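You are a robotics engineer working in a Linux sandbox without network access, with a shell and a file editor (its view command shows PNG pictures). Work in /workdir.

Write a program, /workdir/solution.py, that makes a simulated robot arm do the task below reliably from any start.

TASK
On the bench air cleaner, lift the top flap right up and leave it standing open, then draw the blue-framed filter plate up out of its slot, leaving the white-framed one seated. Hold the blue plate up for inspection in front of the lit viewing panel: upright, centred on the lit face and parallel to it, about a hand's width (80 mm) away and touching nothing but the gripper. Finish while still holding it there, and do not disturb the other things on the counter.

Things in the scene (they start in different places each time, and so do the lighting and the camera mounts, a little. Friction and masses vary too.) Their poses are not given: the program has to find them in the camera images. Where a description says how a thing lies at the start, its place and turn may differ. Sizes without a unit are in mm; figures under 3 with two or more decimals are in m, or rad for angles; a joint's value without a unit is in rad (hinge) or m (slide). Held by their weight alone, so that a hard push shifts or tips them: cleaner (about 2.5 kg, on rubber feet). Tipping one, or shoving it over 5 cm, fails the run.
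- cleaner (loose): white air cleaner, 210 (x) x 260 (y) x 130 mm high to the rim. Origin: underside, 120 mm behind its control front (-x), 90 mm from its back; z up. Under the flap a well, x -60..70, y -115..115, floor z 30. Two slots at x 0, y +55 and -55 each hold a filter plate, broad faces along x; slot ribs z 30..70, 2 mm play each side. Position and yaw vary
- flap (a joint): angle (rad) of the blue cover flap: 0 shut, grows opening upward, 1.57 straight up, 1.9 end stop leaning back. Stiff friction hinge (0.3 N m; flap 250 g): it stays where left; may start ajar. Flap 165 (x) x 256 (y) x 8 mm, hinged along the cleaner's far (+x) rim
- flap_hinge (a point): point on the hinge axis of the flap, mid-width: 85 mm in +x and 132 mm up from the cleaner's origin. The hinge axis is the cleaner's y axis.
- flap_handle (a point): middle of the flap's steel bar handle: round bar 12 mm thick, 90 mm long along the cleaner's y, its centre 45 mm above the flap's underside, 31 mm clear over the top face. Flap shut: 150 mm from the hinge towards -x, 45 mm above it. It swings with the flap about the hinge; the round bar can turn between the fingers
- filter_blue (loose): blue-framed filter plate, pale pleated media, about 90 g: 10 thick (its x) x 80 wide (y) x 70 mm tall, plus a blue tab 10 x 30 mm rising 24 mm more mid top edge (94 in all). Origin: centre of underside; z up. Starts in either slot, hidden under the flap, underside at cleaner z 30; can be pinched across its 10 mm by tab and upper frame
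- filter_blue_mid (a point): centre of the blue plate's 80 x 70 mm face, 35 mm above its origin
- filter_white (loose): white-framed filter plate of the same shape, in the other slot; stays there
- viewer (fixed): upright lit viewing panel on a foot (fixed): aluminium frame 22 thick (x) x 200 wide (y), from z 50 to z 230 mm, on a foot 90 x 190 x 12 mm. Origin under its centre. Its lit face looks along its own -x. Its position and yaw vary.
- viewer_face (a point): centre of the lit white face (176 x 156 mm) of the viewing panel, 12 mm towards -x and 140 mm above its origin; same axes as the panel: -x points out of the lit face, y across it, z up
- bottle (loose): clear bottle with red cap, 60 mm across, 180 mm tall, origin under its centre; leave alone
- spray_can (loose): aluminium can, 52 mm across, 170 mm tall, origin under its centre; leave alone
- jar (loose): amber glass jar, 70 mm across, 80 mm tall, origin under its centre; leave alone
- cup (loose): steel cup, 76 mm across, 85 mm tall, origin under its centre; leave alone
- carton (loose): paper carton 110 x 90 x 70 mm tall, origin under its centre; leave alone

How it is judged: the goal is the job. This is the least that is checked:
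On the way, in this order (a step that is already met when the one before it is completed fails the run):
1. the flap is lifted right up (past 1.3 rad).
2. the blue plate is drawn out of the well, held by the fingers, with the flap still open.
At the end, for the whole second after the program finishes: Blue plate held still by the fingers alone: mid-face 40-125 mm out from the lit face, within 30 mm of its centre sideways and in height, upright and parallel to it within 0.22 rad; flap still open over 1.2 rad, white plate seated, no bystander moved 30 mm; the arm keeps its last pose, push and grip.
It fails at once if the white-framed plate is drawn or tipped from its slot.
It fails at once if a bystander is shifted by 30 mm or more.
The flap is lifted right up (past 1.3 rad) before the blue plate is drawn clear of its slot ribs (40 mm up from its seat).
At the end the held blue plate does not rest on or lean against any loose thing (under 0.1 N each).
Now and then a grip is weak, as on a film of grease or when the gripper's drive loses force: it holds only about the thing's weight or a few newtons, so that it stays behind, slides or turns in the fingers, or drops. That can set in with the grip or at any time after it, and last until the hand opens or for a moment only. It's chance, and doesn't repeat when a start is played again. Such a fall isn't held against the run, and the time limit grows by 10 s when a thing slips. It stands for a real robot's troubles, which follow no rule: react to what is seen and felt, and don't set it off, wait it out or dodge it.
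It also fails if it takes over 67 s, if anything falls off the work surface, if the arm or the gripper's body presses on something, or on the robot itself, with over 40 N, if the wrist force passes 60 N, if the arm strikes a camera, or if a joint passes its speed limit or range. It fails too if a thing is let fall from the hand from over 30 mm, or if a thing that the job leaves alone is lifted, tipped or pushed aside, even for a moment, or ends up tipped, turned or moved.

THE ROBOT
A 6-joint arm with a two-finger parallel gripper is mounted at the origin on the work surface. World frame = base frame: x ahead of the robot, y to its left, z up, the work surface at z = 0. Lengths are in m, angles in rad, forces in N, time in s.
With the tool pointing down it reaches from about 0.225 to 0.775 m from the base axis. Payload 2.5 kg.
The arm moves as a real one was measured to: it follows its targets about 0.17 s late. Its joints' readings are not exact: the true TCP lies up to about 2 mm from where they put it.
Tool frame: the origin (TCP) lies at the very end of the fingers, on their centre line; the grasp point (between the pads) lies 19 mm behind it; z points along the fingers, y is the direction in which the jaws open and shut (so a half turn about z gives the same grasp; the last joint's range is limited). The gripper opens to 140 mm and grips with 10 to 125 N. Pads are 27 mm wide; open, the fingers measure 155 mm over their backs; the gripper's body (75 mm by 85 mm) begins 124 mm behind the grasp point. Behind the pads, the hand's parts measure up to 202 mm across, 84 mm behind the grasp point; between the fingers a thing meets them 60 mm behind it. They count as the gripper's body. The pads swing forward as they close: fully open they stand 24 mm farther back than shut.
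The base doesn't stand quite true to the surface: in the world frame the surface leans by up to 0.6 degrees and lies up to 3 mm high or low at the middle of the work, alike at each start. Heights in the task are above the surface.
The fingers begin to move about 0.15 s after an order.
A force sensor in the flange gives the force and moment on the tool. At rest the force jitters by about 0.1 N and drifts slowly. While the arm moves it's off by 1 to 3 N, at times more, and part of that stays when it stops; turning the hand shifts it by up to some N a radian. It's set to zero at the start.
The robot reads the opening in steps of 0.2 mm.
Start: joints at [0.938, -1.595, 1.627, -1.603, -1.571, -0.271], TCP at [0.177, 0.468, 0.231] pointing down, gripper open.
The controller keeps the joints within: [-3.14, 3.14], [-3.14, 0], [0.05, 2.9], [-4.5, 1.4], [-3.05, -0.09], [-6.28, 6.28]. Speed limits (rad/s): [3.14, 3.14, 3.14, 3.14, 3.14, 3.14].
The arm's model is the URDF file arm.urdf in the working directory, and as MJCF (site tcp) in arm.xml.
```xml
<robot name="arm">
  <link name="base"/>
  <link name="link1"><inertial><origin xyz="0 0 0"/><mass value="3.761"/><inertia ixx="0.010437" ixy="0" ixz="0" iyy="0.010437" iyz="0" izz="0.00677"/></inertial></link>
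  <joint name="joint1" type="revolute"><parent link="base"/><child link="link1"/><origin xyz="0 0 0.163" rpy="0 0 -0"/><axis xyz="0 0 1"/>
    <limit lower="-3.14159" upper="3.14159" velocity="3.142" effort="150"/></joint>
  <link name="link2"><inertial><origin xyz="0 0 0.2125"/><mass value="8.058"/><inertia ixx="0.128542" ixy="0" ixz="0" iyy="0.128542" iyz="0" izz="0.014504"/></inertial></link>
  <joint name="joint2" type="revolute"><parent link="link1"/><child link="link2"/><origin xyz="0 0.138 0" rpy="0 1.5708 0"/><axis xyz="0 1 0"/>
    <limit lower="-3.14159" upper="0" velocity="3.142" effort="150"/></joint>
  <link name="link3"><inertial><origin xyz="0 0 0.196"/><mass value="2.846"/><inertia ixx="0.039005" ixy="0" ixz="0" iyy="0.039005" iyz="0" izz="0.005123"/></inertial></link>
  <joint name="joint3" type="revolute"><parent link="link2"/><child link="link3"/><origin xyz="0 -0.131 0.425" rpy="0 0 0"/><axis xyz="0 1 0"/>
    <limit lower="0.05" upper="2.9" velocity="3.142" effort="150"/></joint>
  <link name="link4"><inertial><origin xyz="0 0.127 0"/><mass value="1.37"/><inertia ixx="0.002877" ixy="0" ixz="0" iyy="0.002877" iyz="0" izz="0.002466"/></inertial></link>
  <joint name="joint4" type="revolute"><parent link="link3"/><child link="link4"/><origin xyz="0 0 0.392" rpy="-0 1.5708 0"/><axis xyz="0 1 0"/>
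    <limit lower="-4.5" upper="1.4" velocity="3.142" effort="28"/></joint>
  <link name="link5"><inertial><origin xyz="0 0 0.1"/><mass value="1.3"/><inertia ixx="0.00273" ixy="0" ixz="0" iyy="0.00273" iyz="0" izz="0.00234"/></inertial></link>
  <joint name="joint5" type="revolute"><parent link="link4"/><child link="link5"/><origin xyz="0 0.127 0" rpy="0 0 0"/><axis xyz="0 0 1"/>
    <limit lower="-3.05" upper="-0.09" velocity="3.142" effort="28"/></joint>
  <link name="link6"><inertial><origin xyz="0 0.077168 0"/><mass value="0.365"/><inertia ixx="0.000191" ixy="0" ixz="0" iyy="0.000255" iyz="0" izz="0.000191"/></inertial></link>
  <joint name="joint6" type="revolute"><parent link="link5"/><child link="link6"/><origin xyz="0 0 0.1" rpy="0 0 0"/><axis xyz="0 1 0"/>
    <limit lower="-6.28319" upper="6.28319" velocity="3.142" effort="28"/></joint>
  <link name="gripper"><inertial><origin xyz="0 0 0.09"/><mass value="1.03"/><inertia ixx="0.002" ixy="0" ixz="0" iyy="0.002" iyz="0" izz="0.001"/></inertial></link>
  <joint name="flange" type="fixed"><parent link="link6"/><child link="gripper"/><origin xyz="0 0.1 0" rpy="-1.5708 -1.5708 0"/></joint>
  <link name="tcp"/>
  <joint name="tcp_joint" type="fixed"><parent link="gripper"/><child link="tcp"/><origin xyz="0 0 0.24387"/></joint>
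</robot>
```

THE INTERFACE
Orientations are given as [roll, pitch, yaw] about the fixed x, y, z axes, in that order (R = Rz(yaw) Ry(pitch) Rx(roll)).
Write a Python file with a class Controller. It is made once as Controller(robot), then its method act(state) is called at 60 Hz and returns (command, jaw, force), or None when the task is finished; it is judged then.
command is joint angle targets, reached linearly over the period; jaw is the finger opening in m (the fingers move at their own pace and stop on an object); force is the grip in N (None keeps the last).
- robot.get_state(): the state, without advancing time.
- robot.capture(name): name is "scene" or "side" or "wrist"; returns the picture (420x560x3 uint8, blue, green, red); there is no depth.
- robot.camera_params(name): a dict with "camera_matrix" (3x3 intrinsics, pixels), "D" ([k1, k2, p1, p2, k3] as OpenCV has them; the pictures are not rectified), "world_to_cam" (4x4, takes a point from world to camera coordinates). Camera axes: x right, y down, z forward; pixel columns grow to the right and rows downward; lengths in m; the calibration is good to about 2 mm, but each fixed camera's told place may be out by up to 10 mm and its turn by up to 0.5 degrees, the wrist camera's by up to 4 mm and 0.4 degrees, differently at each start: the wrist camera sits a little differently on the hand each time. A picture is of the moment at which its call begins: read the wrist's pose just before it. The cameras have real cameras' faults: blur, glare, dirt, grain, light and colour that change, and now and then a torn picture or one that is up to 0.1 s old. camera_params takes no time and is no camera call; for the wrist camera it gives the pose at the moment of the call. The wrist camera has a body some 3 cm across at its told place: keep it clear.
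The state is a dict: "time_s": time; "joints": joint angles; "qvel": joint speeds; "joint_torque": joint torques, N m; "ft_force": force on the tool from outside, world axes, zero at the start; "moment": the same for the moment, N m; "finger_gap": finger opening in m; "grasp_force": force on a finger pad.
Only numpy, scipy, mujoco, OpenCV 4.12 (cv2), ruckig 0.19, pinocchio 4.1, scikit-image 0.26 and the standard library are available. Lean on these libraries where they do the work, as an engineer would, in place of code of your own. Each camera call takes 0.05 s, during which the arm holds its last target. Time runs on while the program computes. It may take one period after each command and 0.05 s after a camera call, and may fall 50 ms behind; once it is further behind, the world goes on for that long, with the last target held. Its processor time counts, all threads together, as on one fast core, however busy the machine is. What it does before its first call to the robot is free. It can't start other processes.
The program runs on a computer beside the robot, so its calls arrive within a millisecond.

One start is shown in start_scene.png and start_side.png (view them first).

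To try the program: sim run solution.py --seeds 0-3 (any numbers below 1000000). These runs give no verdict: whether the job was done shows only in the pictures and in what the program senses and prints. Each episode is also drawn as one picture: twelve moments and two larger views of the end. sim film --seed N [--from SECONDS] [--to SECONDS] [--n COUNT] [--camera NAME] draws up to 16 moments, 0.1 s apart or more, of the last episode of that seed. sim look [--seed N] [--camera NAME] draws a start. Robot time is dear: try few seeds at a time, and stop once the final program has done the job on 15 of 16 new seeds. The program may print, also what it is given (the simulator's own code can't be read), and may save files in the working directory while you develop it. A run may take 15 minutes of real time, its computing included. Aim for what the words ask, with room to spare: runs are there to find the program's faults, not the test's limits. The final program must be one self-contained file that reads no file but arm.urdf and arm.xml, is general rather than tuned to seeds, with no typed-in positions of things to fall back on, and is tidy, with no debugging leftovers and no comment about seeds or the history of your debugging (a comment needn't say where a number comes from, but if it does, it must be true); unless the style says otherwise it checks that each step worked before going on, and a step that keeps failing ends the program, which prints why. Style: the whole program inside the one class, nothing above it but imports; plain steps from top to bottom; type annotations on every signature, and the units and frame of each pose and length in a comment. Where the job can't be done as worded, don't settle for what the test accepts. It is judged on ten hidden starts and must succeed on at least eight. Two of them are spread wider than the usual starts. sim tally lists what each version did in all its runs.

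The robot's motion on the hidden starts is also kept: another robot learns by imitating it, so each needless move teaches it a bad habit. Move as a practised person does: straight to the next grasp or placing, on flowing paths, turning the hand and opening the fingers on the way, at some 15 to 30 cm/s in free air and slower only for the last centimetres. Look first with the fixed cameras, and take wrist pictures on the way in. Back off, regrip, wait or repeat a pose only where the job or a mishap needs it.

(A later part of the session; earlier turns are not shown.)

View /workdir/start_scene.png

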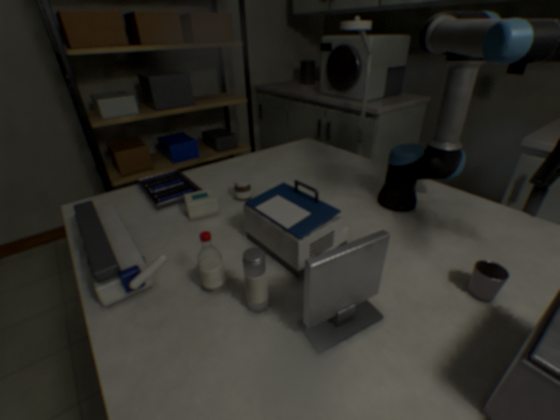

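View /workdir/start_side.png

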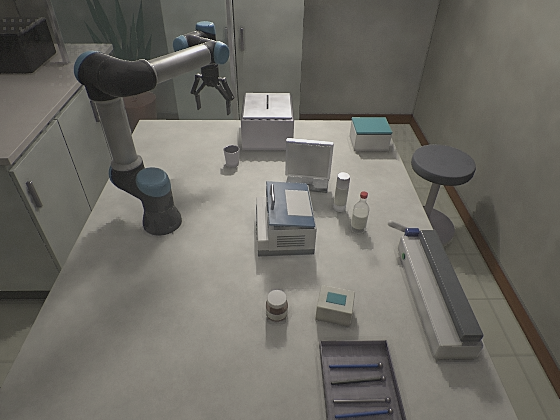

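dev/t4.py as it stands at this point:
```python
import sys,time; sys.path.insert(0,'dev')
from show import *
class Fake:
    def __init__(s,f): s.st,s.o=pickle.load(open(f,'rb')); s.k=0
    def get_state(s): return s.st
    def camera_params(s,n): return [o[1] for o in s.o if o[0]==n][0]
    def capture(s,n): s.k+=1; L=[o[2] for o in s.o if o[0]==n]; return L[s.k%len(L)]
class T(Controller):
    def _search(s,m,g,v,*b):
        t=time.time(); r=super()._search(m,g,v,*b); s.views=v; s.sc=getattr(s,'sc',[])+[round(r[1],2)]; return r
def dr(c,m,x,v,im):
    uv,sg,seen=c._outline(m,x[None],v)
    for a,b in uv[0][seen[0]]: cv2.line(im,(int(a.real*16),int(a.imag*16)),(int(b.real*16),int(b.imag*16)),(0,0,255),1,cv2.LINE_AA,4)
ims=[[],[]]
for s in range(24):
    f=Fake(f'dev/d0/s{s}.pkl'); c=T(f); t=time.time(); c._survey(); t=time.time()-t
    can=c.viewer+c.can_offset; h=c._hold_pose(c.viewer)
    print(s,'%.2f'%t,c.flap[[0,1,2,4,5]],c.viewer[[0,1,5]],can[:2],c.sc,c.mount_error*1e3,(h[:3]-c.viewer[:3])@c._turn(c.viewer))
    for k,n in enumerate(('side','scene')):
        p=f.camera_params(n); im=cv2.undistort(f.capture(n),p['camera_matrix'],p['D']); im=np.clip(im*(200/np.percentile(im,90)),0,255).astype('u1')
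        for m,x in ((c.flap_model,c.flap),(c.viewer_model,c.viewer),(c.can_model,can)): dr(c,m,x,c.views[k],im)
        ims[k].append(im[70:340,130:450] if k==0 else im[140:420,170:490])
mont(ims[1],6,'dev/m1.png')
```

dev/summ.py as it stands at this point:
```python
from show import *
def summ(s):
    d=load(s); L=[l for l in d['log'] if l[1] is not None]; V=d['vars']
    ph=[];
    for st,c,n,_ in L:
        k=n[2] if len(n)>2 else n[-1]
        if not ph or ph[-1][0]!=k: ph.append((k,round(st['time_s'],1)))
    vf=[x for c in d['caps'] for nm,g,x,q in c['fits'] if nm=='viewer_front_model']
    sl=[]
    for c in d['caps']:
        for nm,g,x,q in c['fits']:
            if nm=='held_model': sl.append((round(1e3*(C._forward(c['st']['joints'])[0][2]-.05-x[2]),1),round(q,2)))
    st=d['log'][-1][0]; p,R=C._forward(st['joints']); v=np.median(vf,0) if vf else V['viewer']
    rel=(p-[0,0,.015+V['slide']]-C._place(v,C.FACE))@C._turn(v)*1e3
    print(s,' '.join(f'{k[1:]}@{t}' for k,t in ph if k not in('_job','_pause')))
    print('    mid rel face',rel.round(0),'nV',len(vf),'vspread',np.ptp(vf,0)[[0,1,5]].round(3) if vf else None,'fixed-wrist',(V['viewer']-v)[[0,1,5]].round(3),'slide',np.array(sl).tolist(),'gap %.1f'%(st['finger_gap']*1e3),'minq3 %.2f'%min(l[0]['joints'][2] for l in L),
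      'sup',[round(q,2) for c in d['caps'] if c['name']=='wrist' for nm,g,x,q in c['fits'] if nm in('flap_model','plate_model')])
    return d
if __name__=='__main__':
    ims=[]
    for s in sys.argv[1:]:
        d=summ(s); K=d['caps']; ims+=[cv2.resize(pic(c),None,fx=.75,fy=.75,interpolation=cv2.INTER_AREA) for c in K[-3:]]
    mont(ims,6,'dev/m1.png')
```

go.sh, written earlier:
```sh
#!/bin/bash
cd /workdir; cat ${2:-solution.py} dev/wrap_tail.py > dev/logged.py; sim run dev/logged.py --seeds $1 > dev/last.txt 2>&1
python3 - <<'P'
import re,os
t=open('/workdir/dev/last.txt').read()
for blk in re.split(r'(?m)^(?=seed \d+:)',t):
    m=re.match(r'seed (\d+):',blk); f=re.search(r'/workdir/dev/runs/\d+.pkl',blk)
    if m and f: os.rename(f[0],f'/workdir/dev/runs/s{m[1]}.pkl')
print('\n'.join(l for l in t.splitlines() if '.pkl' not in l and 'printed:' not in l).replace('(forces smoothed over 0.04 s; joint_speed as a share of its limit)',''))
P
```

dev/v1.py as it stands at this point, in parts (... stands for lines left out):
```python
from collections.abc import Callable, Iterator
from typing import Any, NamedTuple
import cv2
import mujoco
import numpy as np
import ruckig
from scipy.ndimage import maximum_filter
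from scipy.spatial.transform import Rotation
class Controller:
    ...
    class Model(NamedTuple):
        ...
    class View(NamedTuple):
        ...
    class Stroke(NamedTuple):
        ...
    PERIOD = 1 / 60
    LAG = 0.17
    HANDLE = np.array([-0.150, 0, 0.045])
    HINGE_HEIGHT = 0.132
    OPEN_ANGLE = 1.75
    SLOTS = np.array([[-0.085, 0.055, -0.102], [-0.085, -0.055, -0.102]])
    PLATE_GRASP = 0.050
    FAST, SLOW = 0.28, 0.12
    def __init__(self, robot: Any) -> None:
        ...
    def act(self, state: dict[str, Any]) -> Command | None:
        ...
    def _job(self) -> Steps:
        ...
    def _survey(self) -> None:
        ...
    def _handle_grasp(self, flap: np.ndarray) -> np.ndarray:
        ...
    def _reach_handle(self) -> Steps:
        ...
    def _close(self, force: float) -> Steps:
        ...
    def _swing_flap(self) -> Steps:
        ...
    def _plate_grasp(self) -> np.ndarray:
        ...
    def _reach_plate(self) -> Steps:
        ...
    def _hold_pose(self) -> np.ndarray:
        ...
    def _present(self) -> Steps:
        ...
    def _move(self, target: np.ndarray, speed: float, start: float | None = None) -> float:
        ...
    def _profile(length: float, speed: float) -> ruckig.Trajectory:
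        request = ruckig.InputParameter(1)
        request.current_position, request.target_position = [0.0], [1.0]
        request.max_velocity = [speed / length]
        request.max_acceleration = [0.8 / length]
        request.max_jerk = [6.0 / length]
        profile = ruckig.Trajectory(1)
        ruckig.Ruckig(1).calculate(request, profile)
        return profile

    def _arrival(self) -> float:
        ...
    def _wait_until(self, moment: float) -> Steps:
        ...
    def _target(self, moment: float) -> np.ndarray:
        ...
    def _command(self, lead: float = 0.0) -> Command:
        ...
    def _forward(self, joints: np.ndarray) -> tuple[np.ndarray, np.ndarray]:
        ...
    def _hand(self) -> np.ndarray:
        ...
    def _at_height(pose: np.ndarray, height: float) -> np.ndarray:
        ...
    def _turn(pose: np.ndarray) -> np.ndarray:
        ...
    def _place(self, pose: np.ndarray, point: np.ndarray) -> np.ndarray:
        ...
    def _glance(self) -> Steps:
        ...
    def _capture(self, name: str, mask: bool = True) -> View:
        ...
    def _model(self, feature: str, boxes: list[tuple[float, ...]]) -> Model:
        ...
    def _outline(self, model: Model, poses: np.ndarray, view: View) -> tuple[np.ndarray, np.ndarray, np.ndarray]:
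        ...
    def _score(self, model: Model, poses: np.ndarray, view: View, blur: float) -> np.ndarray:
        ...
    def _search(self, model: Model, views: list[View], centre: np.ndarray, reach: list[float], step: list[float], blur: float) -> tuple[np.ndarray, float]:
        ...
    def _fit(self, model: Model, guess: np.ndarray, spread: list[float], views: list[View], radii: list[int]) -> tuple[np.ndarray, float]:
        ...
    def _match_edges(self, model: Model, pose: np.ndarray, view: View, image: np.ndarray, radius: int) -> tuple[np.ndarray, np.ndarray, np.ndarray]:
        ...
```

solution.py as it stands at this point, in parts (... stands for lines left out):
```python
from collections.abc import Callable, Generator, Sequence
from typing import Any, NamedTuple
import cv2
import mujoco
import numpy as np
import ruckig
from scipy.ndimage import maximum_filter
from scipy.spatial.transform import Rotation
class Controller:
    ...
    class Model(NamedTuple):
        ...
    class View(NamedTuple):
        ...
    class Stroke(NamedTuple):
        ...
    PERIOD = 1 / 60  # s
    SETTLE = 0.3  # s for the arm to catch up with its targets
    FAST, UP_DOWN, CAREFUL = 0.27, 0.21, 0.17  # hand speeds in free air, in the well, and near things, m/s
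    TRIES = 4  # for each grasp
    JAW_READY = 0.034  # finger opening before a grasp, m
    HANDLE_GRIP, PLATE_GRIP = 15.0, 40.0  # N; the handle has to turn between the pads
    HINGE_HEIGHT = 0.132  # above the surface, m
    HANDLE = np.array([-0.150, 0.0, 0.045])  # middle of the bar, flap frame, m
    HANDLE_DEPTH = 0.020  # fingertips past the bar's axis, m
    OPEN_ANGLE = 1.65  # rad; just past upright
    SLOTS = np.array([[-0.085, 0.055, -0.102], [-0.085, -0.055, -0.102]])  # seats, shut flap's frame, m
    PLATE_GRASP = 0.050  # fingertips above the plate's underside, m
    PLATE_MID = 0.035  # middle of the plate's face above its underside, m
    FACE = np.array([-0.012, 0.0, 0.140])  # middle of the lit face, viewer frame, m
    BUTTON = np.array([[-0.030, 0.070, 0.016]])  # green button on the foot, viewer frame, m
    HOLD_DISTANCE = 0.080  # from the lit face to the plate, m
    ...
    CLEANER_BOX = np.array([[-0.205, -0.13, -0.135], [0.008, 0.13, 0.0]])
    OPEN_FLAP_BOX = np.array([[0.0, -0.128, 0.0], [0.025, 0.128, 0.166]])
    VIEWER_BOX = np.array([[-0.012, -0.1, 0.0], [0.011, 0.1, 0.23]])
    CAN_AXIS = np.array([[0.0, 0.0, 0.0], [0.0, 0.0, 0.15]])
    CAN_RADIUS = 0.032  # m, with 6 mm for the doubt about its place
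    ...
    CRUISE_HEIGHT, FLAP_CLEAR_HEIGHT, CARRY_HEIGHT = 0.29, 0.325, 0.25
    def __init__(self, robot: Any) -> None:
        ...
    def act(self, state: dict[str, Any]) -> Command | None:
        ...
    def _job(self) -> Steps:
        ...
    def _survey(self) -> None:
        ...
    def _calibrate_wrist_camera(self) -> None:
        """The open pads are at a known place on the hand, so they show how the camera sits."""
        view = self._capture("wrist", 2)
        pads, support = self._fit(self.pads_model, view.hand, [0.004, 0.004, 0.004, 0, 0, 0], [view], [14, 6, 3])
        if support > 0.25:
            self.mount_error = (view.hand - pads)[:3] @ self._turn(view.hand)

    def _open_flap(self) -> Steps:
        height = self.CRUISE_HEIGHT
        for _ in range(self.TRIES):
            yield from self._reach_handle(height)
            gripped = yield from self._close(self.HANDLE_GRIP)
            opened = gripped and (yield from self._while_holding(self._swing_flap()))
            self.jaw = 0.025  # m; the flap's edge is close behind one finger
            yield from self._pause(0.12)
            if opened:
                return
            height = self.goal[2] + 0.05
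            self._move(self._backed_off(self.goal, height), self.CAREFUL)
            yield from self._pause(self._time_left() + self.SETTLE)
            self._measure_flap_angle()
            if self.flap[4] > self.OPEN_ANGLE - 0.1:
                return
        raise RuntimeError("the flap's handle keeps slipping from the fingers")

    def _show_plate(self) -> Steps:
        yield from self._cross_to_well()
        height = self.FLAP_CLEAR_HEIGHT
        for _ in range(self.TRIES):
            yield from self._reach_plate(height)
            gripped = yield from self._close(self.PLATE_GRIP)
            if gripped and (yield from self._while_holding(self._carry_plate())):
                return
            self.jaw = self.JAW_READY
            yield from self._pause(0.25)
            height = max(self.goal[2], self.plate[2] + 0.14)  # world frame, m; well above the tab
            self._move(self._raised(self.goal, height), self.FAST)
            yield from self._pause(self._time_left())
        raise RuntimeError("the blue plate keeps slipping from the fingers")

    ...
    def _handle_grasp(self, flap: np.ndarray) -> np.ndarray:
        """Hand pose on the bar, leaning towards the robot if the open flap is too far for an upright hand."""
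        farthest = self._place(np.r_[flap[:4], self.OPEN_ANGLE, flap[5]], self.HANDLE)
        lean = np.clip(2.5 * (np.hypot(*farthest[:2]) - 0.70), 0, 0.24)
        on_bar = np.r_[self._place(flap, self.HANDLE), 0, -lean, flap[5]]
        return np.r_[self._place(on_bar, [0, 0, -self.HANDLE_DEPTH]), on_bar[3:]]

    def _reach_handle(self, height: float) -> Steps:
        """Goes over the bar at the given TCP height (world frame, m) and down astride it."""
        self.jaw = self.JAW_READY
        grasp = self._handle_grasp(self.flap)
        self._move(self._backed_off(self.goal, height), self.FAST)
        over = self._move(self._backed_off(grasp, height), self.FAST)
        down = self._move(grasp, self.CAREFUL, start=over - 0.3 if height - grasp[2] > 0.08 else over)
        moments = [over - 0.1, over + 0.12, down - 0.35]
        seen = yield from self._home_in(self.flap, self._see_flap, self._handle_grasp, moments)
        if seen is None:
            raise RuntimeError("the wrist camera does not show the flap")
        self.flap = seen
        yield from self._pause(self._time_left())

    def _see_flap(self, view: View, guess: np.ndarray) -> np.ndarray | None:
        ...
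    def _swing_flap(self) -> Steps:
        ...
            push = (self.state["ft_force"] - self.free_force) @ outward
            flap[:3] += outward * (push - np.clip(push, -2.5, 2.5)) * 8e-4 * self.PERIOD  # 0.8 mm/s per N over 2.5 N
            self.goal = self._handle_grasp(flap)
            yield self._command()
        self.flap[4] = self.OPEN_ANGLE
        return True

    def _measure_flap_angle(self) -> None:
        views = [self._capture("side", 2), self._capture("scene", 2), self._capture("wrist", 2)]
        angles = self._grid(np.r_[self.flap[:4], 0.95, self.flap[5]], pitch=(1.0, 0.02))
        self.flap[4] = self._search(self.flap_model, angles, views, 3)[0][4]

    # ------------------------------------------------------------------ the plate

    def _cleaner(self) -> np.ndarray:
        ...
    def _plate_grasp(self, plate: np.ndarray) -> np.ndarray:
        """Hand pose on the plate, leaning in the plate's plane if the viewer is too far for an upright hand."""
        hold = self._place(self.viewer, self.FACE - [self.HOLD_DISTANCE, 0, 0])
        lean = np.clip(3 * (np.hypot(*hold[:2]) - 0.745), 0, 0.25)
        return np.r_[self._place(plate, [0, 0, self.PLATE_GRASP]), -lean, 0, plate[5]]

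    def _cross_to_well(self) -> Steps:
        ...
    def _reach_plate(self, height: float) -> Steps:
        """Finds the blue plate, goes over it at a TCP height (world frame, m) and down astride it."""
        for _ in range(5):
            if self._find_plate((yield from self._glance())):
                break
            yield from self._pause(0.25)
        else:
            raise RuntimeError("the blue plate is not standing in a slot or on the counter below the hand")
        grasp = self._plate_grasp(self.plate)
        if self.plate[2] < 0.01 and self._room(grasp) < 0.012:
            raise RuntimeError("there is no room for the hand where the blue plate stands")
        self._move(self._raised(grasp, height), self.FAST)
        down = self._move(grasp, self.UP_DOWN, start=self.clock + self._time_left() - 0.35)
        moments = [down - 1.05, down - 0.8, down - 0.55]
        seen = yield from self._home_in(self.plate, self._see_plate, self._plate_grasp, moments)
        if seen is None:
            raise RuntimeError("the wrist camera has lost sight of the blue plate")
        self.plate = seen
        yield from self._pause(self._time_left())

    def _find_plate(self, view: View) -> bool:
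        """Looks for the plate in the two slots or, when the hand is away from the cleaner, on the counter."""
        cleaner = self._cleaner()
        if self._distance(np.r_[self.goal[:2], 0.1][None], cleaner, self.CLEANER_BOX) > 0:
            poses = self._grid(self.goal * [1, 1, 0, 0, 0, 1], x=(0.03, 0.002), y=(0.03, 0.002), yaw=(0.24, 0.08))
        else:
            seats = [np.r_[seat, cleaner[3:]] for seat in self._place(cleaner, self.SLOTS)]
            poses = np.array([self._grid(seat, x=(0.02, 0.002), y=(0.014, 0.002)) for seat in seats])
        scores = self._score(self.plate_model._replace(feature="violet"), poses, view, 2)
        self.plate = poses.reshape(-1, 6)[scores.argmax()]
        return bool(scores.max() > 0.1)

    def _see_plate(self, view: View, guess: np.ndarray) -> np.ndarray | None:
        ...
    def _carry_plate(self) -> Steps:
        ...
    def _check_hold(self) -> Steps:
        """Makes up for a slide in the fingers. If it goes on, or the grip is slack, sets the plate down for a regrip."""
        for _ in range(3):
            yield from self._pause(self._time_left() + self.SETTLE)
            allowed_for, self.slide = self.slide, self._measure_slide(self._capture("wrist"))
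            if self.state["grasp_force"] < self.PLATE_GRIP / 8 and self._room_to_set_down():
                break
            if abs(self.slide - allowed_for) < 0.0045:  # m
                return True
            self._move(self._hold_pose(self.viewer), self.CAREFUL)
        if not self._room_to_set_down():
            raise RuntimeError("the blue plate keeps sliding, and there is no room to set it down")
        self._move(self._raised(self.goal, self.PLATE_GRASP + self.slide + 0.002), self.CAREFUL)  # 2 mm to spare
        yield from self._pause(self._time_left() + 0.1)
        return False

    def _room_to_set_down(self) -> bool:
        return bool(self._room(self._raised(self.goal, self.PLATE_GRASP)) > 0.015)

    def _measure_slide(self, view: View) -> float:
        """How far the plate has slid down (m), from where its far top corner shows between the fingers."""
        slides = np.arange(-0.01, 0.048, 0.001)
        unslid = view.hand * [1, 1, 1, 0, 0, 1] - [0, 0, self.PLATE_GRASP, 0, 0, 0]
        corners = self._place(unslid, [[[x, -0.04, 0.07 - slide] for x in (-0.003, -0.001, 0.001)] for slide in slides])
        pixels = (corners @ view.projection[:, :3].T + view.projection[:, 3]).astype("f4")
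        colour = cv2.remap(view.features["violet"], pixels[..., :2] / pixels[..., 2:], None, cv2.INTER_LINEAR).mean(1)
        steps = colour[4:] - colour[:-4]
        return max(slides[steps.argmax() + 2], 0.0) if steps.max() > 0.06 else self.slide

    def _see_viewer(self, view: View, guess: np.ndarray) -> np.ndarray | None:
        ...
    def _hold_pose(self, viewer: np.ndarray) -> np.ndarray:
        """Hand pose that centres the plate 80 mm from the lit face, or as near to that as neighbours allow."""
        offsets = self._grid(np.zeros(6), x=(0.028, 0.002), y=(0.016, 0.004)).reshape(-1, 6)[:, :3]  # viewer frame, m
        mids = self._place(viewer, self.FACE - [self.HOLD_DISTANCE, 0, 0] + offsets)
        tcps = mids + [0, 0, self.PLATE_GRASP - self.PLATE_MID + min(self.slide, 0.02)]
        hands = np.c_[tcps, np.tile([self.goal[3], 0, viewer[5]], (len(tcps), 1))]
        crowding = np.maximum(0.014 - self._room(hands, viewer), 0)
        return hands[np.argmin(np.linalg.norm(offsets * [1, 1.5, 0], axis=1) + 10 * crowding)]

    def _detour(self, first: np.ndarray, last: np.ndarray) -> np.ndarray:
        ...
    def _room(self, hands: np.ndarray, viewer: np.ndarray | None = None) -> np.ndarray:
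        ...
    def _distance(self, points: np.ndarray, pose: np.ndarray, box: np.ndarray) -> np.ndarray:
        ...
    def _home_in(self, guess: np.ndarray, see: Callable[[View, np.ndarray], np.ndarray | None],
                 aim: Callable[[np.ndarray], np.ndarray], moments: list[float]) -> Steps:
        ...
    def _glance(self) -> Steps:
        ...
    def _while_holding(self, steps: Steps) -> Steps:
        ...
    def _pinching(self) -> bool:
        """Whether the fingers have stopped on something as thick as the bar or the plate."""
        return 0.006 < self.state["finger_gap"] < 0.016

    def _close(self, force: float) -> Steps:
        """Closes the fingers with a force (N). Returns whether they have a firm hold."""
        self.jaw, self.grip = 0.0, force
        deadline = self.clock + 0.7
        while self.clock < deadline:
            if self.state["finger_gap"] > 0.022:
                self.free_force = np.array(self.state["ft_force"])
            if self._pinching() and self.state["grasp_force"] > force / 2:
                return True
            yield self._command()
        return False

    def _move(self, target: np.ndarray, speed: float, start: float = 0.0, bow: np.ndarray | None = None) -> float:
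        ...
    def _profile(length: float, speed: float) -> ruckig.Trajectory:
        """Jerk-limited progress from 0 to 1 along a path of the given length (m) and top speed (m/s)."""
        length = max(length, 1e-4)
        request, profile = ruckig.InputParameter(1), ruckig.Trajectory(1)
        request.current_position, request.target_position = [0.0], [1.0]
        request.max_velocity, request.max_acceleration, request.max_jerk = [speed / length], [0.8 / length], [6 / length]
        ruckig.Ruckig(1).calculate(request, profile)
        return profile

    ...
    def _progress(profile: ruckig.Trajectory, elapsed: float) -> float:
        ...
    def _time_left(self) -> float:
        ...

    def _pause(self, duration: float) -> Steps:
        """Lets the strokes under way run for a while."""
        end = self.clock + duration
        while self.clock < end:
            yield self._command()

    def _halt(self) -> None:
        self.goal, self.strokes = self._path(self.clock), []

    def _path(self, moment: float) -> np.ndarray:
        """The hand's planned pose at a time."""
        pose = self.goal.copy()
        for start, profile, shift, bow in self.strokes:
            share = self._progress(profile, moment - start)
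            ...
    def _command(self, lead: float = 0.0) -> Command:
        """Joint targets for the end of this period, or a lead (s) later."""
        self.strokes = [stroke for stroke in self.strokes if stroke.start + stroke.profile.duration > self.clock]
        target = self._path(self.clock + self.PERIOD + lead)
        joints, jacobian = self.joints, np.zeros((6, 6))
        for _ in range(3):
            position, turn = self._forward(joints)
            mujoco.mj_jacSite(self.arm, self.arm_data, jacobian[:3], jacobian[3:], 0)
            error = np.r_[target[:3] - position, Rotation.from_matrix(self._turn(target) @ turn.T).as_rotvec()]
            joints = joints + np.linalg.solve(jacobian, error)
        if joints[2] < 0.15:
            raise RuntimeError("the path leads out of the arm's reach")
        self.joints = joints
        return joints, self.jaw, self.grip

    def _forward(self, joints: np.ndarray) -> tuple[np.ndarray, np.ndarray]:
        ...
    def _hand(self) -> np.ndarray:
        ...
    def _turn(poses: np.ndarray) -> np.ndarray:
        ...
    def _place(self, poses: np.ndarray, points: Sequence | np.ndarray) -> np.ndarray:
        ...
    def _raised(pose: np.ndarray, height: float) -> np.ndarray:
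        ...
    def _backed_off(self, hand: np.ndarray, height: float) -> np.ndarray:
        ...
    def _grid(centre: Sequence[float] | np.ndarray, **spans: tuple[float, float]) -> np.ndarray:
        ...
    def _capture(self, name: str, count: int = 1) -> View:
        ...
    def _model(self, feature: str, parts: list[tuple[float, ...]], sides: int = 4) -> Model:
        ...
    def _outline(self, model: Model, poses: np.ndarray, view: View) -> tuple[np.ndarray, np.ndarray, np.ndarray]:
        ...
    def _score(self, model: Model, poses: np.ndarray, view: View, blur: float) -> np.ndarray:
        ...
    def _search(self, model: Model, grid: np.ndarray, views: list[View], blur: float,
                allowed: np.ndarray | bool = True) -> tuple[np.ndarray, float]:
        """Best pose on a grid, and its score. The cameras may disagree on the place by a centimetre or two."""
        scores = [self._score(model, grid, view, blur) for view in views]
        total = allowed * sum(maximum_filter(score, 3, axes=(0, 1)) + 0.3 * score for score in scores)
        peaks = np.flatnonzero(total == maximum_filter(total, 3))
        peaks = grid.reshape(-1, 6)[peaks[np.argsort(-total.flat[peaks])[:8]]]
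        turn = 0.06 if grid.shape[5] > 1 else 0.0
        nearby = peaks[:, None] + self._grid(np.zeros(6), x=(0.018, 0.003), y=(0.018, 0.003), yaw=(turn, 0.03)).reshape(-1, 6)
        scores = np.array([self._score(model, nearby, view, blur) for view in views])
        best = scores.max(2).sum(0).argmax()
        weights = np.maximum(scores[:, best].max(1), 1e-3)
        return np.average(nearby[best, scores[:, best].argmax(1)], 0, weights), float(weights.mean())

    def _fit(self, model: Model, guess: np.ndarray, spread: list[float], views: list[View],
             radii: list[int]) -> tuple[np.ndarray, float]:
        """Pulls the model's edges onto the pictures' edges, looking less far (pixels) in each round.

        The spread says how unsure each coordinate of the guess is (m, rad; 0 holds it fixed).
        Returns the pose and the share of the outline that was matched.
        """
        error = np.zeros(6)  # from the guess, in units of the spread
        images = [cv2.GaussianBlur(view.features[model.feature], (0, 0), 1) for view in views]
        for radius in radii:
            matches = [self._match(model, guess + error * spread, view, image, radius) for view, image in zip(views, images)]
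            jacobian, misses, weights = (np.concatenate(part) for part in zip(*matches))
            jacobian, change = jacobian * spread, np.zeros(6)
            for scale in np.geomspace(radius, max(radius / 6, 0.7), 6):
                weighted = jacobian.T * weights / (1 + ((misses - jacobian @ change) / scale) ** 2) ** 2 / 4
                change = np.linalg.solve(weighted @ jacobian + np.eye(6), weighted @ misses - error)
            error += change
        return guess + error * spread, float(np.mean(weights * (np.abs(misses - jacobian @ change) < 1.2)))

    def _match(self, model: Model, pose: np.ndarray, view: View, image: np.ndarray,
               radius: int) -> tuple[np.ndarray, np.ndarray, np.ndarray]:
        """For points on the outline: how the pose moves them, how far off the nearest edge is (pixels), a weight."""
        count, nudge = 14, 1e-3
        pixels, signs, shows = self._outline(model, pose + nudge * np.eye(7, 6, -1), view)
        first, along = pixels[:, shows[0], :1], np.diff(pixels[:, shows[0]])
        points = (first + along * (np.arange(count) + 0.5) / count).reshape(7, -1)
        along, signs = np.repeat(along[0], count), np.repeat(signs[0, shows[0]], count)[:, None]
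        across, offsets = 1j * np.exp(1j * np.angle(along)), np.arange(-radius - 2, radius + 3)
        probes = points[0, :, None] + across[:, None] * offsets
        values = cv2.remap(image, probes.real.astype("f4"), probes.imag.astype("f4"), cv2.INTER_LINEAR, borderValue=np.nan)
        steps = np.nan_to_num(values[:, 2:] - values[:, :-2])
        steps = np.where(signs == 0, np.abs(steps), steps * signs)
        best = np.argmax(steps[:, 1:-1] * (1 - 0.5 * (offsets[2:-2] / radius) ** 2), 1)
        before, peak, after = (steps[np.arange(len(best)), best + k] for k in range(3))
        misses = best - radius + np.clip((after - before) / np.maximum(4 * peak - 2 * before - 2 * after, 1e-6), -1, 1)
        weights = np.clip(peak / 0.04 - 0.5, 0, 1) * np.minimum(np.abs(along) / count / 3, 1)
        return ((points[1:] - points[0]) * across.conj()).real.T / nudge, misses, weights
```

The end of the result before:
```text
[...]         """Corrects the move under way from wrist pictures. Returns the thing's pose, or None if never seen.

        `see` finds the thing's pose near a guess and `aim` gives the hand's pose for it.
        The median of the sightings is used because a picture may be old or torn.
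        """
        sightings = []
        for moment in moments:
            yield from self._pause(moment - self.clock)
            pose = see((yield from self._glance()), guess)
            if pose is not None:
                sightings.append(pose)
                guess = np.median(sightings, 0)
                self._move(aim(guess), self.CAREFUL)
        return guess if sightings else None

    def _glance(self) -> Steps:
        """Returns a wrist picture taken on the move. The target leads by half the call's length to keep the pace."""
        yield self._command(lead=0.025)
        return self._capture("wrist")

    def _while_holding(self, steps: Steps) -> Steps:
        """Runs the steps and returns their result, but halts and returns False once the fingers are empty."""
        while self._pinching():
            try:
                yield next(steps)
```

```bash
cd /workdir; python3 - <<'E'
s=open('solution.py').read()
def rep(a,b):
    global s
    assert a in s,a
    s=s.replace(a,b)
s=s.replace("_pause(","_run_for(")
rep('''    def _open_flap(self) -> Steps:
        height = self.CRUISE_HEIGHT
''','''    def _open_flap(self) -> Steps:
        """Swings the flap up by its bar. If the bar slips out, finds how far the flap got and goes on from there."""
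        height = self.CRUISE_HEIGHT
''')
rep("height = self.goal[2] + 0.05\n","height = self.goal[2] + 0.05  # world frame, m; clear of the bar\n")
rep('''    def _show_plate(self) -> Steps:
''','''    def _show_plate(self) -> Steps:
        """Fetches the blue plate to the viewer. If it stays behind or has to be set down, grasps it anew."""
''')
rep("- 0.70), 0, 0.24)\n","- 0.70), 0, 0.24)  # rad; from 0.70 m off the base axis\n")
rep("- 0.745), 0, 0.25)\n","- 0.745), 0, 0.25)  # rad; from 0.745 m off the base axis\n")
rep('''        down = self._move(grasp, self.CAREFUL, start=over - 0.3 if height - grasp[2] > 0.08 else over)
''','''        overlap = 0.3 if height - grasp[2] > 0.08 else 0.0  # s; round the corner only from over 0.08 m up
        down = self._move(grasp, self.CAREFUL, start=over - overlap)
''')
rep("self._room(grasp) < 0.012:\n","self._room(grasp) < 0.012:  # m; it stands on the counter\n")
rep('''        if self._distance(np.r_[self.goal[:2], 0.1][None], cleaner, self.CLEANER_BOX) > 0:
''','''        below_hand = np.array([[*self.goal[:2], self.HINGE_HEIGHT / 2]])  # world frame, m
        if self._distance(below_hand, cleaner, self.CLEANER_BOX) > 0:
''')
rep("Makes up for a slide in the fingers. If it goes on, or the grip is slack, sets the plate down for a regrip.","Makes up for a slide in the fingers. If it goes on, or the grip is slack, sets the plate down instead.")
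rep("self.PLATE_GRASP)) > 0.015)\n","self.PLATE_GRASP)) > 0.015)  # m\n")
rep('''        slides = np.arange(-0.01, 0.048, 0.001)
        unslid = view.hand * [1, 1, 1, 0, 0, 1] - [0, 0, self.PLATE_GRASP, 0, 0, 0]
        corners = self._place(unslid, [[[x, -0.04, 0.07 - slide] for x in (-0.003, -0.001, 0.001)] for slide in slides])
        pixels = (corners @ view.projection[:, :3].T + view.projection[:, 3]).astype("f4")
''','''        slides = np.arange(-0.01, 0.048, 0.001)  # m
        unslid = view.hand * [1, 1, 1, 0, 0, 1] - [0, 0, self.PLATE_GRASP, 0, 0, 0]  # the plate's pose as grasped
        corners = [[[x, -0.04, 0.07 - slide] for x in (-0.003, -0.001, 0.001)] for slide in slides]  # plate frame, m
        pixels = (self._place(unslid, corners) @ view.projection[:, :3].T + view.projection[:, 3]).astype("f4")
''')
rep('''        tcps = mids + [0, 0, self.PLATE_GRASP - self.PLATE_MID + min(self.slide, 0.02)]
''','''        rise = min(self.slide, 0.02)  # m; limited, in case the slide was misread
        tcps = mids + [0, 0, self.PLATE_GRASP - self.PLATE_MID + rise]  # world frame, m
''')
rep("self._room(hands, viewer), 0)\n","self._room(hands, viewer), 0)  # m short of a safe clearance\n")
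rep('''    def _measure_flap_angle(self) -> None:
''','''    def _measure_flap_angle(self) -> None:
        """Tries the flap's whole range (rad) against all three cameras."""
''')
rep('''    def _halt(self) -> None:
''','''    def _halt(self) -> None:
        """Drops the rest of the planned path."""
''')
rep('''        if joints[2] < 0.15:
''','''        if joints[2] < 0.15:  # rad; the elbow is nearly straight
''')
rep('''["finger_gap"] < 0.016\n''','''["finger_gap"] < 0.016  # m\n''')
rep('''["finger_gap"] > 0.022:\n''','''["finger_gap"] > 0.022:  # m; not touching yet\n''')
rep('''        request.max_velocity, request.max_acceleration, request.max_jerk = [speed / length], [0.8 / length], [6 / length]
''','''        request.max_velocity = [speed / length]
        request.max_acceleration, request.max_jerk = [0.8 / length], [6 / length]  # 0.8 m/s^2 and 6 m/s^3
''')
rep('''        turn = 0.06 if grid.shape[5] > 1 else 0.0
        nearby = peaks[:, None] + self._grid(np.zeros(6), x=(0.018, 0.003), y=(0.018, 0.003), yaw=(turn, 0.03)).reshape(-1, 6)
''','''        turn = 0.06 if grid.shape[5] > 1 else 0.0  # rad
        nudges = self._grid(np.zeros(6), x=(0.018, 0.003), y=(0.018, 0.003), yaw=(turn, 0.03))
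        nearby = peaks[:, None] + nudges.reshape(-1, 6)
''')
rep('''            matches = [self._match(model, guess + error * spread, view, image, radius) for view, image in zip(views, images)]
''','''            pose = guess + error * spread
            matches = [self._match(model, pose, view, image, radius) for view, image in zip(views, images)]
''')
rep('''        probes = points[0, :, None] + across[:, None] * offsets
        values = cv2.remap(image, probes.real.astype("f4"), probes.imag.astype("f4"), cv2.INTER_LINEAR, borderValue=np.nan)
''','''        probes = (points[0, :, None] + across[:, None] * offsets).astype("c8")
        values = cv2.remap(image, probes.real.copy(), probes.imag.copy(), cv2.INTER_LINEAR, borderValue=np.nan)
''')
open('solution.py','w').write(s)
E
sed -i "s/'_pause'/'_run_for'/" dev/summ.py
awk 'length>120{print FNR": "length}' solution.py; python3 dev/mock.py | grep -E "while|q3"; python3 dev/t4.py | head -3 | cut -c1-150; md5sum solution.py
dev/go.sh 200-207; python3 dev/summ.py $(seq 200 207)
```

View /workdir/dev/m1.png

```text
viewer_while_  [0.0049 0.016  0.028  0.044  0.044 ] 170 [0.5185 0.0318 0.0685] [0.6648 0.2691 1.9059]
flap_while_    [0.0091 0.0135 0.023  0.0305 0.0305] 82 [ 0.5205 -0.0783  0.2756] [0.4498 0.125  1.7947]
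q3             [0.3406 0.4549 0.5798 0.682  0.7581] 215 [ 0.7351 -0.253   0.2679] [0.5984 0.1546 1.7416]
0 1.21 [ 0.6954 -0.0653  0.1344 -0.0044 -0.2369] [0.654  0.1791 1.53  ] [0.7935 0.0505] [0.89, 0.78, 0.27] [0. 0. 0.] [-0.072  0.     0.155]
1 1.09 [ 0.5958 -0.1254  0.1294  0.0241  0.2269] [0.6116 0.3722 1.826 ] [0.7913 0.1286] [1.0, 1.01, 0.35] [0. 0. 0.] [-0.092 -0.     0.155]
2 0.99 [ 0.6128 -0.058   0.1332  0.0018 -0.174 ] [0.5355 0.416  1.97  ] [0.7163 0.07  ] [0.86, 0.96, 0.29] [0. 0. 0.] [-0.092 -0.     0.155]
787734b154f2926d85b4001a41e64c9a  solution.py
seed 200: ran (16.62 s, 0.41 s of it while the program computed)
  peaks : {'wrist_N': 13.64, 'joint_speed': 0.37}
seed 201: ran (14.65 s, 0.35 s of it while the program computed)
  peaks : {'wrist_N': 13.12, 'joint_speed': 0.31}
seed 202: ran (14.7 s, 0.32 s of it while the program computed)
  peaks : {'wrist_N': 12.89, 'joint_speed': 0.35}
seed 203: ran (14.87 s, 0.31 s of it while the program computed)
  peaks : {'wrist_N': 12.17, 'joint_speed': 0.42}
seed 204: ran (16.33 s, 0.3 s of it while the program computed)
  peaks : {'wrist_N': 12.6, 'joint_speed': 0.33}
seed 205: ran (15.69 s, 0.38 s of it while the program computed)
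  peaks : {'wrist_N': 16.65, 'joint_speed': 0.28}
seed 206: ran (14.64 s, 0.28 s of it while the program computed)
  peaks : {'wrist_N': 10.71, 'joint_speed': 0.35}
seed 207: ran (14.72 s, 0.23 s of it while the program computed)
  peaks : {'wrist_N': 14.99, 'joint_speed': 0.28}
seed 200 drawn, picture: /workdir/pics/film_52_200.png
seed 201 drawn, picture: /workdir/pics/film_52_201.png
seed 202 drawn, picture: /workdir/pics/film_52_202.png
seed 203 drawn, picture: /workdir/pics/film_52_203.png
seed 204 drawn, picture: /workdir/pics/film_52_204.png
seed 205 drawn, picture: /workdir/pics/film_52_205.png
seed 206 drawn, picture: /workdir/pics/film_52_206.png
seed 207 drawn, picture: /workdir/pics/film_52_207.png
8 run
200 reach_handle@0.8 close@4.3 while_holding@4.6 cross_to_well@6.7 reach_plate@7.4 close@9.4 while_holding@9.6 reach_plate@10.8 close@11.6 while_holding@11.9
    mid rel face [-80.   0.   0.] nV 3 vspread [0.002 0.001 0.013] fixed-wrist [0. 0. 0.] slide [] gap 9.2 minq3 0.74 sup [0.67, 0.71, 0.52, 0.47, 0.51, 0.55, 0.55, 0.54, 0.56]
201 reach_handle@0.8 close@4.6 while_holding@4.9 cross_to_well@6.9 reach_plate@7.6 close@9.6 while_holding@9.9
    mid rel face [-80.   0.   0.] nV 3 vspread [0.001 0.001 0.03 ] fixed-wrist [0. 0. 0.] slide [] gap 9.2 minq3 0.70 sup [0.7, 0.72, 0.56, 0.47, 0.52, 0.56]
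202 reach_handle@0.7 close@4.6 while_holding@4.8 cross_to_well@6.9 reach_plate@7.6 close@9.6 while_holding@9.8
    mid rel face [-80.   0.   0.] nV 3 vspread [0.    0.    0.009] fixed-wrist [0. 0. 0.] slide [] gap 9.2 minq3 0.72 sup [0.55, 0.68, 0.6, 0.49, 0.53, 0.5]
203 reach_handle@0.7 close@4.3 while_holding@4.5 cross_to_well@6.7 reach_plate@7.3 close@9.3 while_holding@9.6
    mid rel face [-80.   0.   0.] nV 3 vspread [0.    0.    0.002] fixed-wrist [0. 0. 0.] slide [] gap 9.2 minq3 0.75 sup [0.7, 0.75, 0.51, 0.49, 0.54, 0.57]
204 reach_handle@0.7 close@3.9 while_holding@4.2 cross_to_well@6.3 reach_plate@7.0 close@9.0 while_holding@9.2 reach_plate@10.4 close@11.2 while_holding@11.5
    mid rel face [-80.   0.  -2.] nV 3 vspread [0.001 0.    0.005] fixed-wrist [0. 0. 0.] slide [] gap 8.8 minq3 0.83 sup [0.62, 0.71, 0.52, 0.46, 0.49, 0.51, 0.53, 0.52, 0.52]
205 reach_handle@0.7 close@4.8 while_holding@5.1 cross_to_well@7.1 reach_plate@7.8 close@9.8 while_holding@10.1
    mid rel face [-80.   0.   0.] nV 3 vspread [0.002 0.001 0.023] fixed-wrist [0. 0. 0.] slide [] gap 9.7 minq3 0.74 sup [0.67, 0.69, 0.5, 0.46, 0.54, 0.57]
206 reach_handle@0.7 close@4.4 while_holding@4.6 cross_to_well@6.6 reach_plate@7.3 close@9.3 while_holding@9.6
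    mid rel face [-80.   0.   0.] nV 3 vspread [0.001 0.001 0.026] fixed-wrist [0. 0. 0.] slide [] gap 9.2 minq3 0.73 sup [0.62, 0.73, 0.52, 0.47, 0.47, 0.54]
207 reach_handle@0.6 close@4.5 while_holding@4.7 cross_to_well@6.8 reach_plate@7.4 close@9.4 while_holding@9.7
    mid rel face [-80.   0.   0.] nV 3 vspread [0.    0.001 0.035] fixed-wrist [0. 0. 0.] slide [] gap 9.2 minq3 0.73 sup [0.62, 0.67, 0.48, 0.47, 0.48, 0.48]
```

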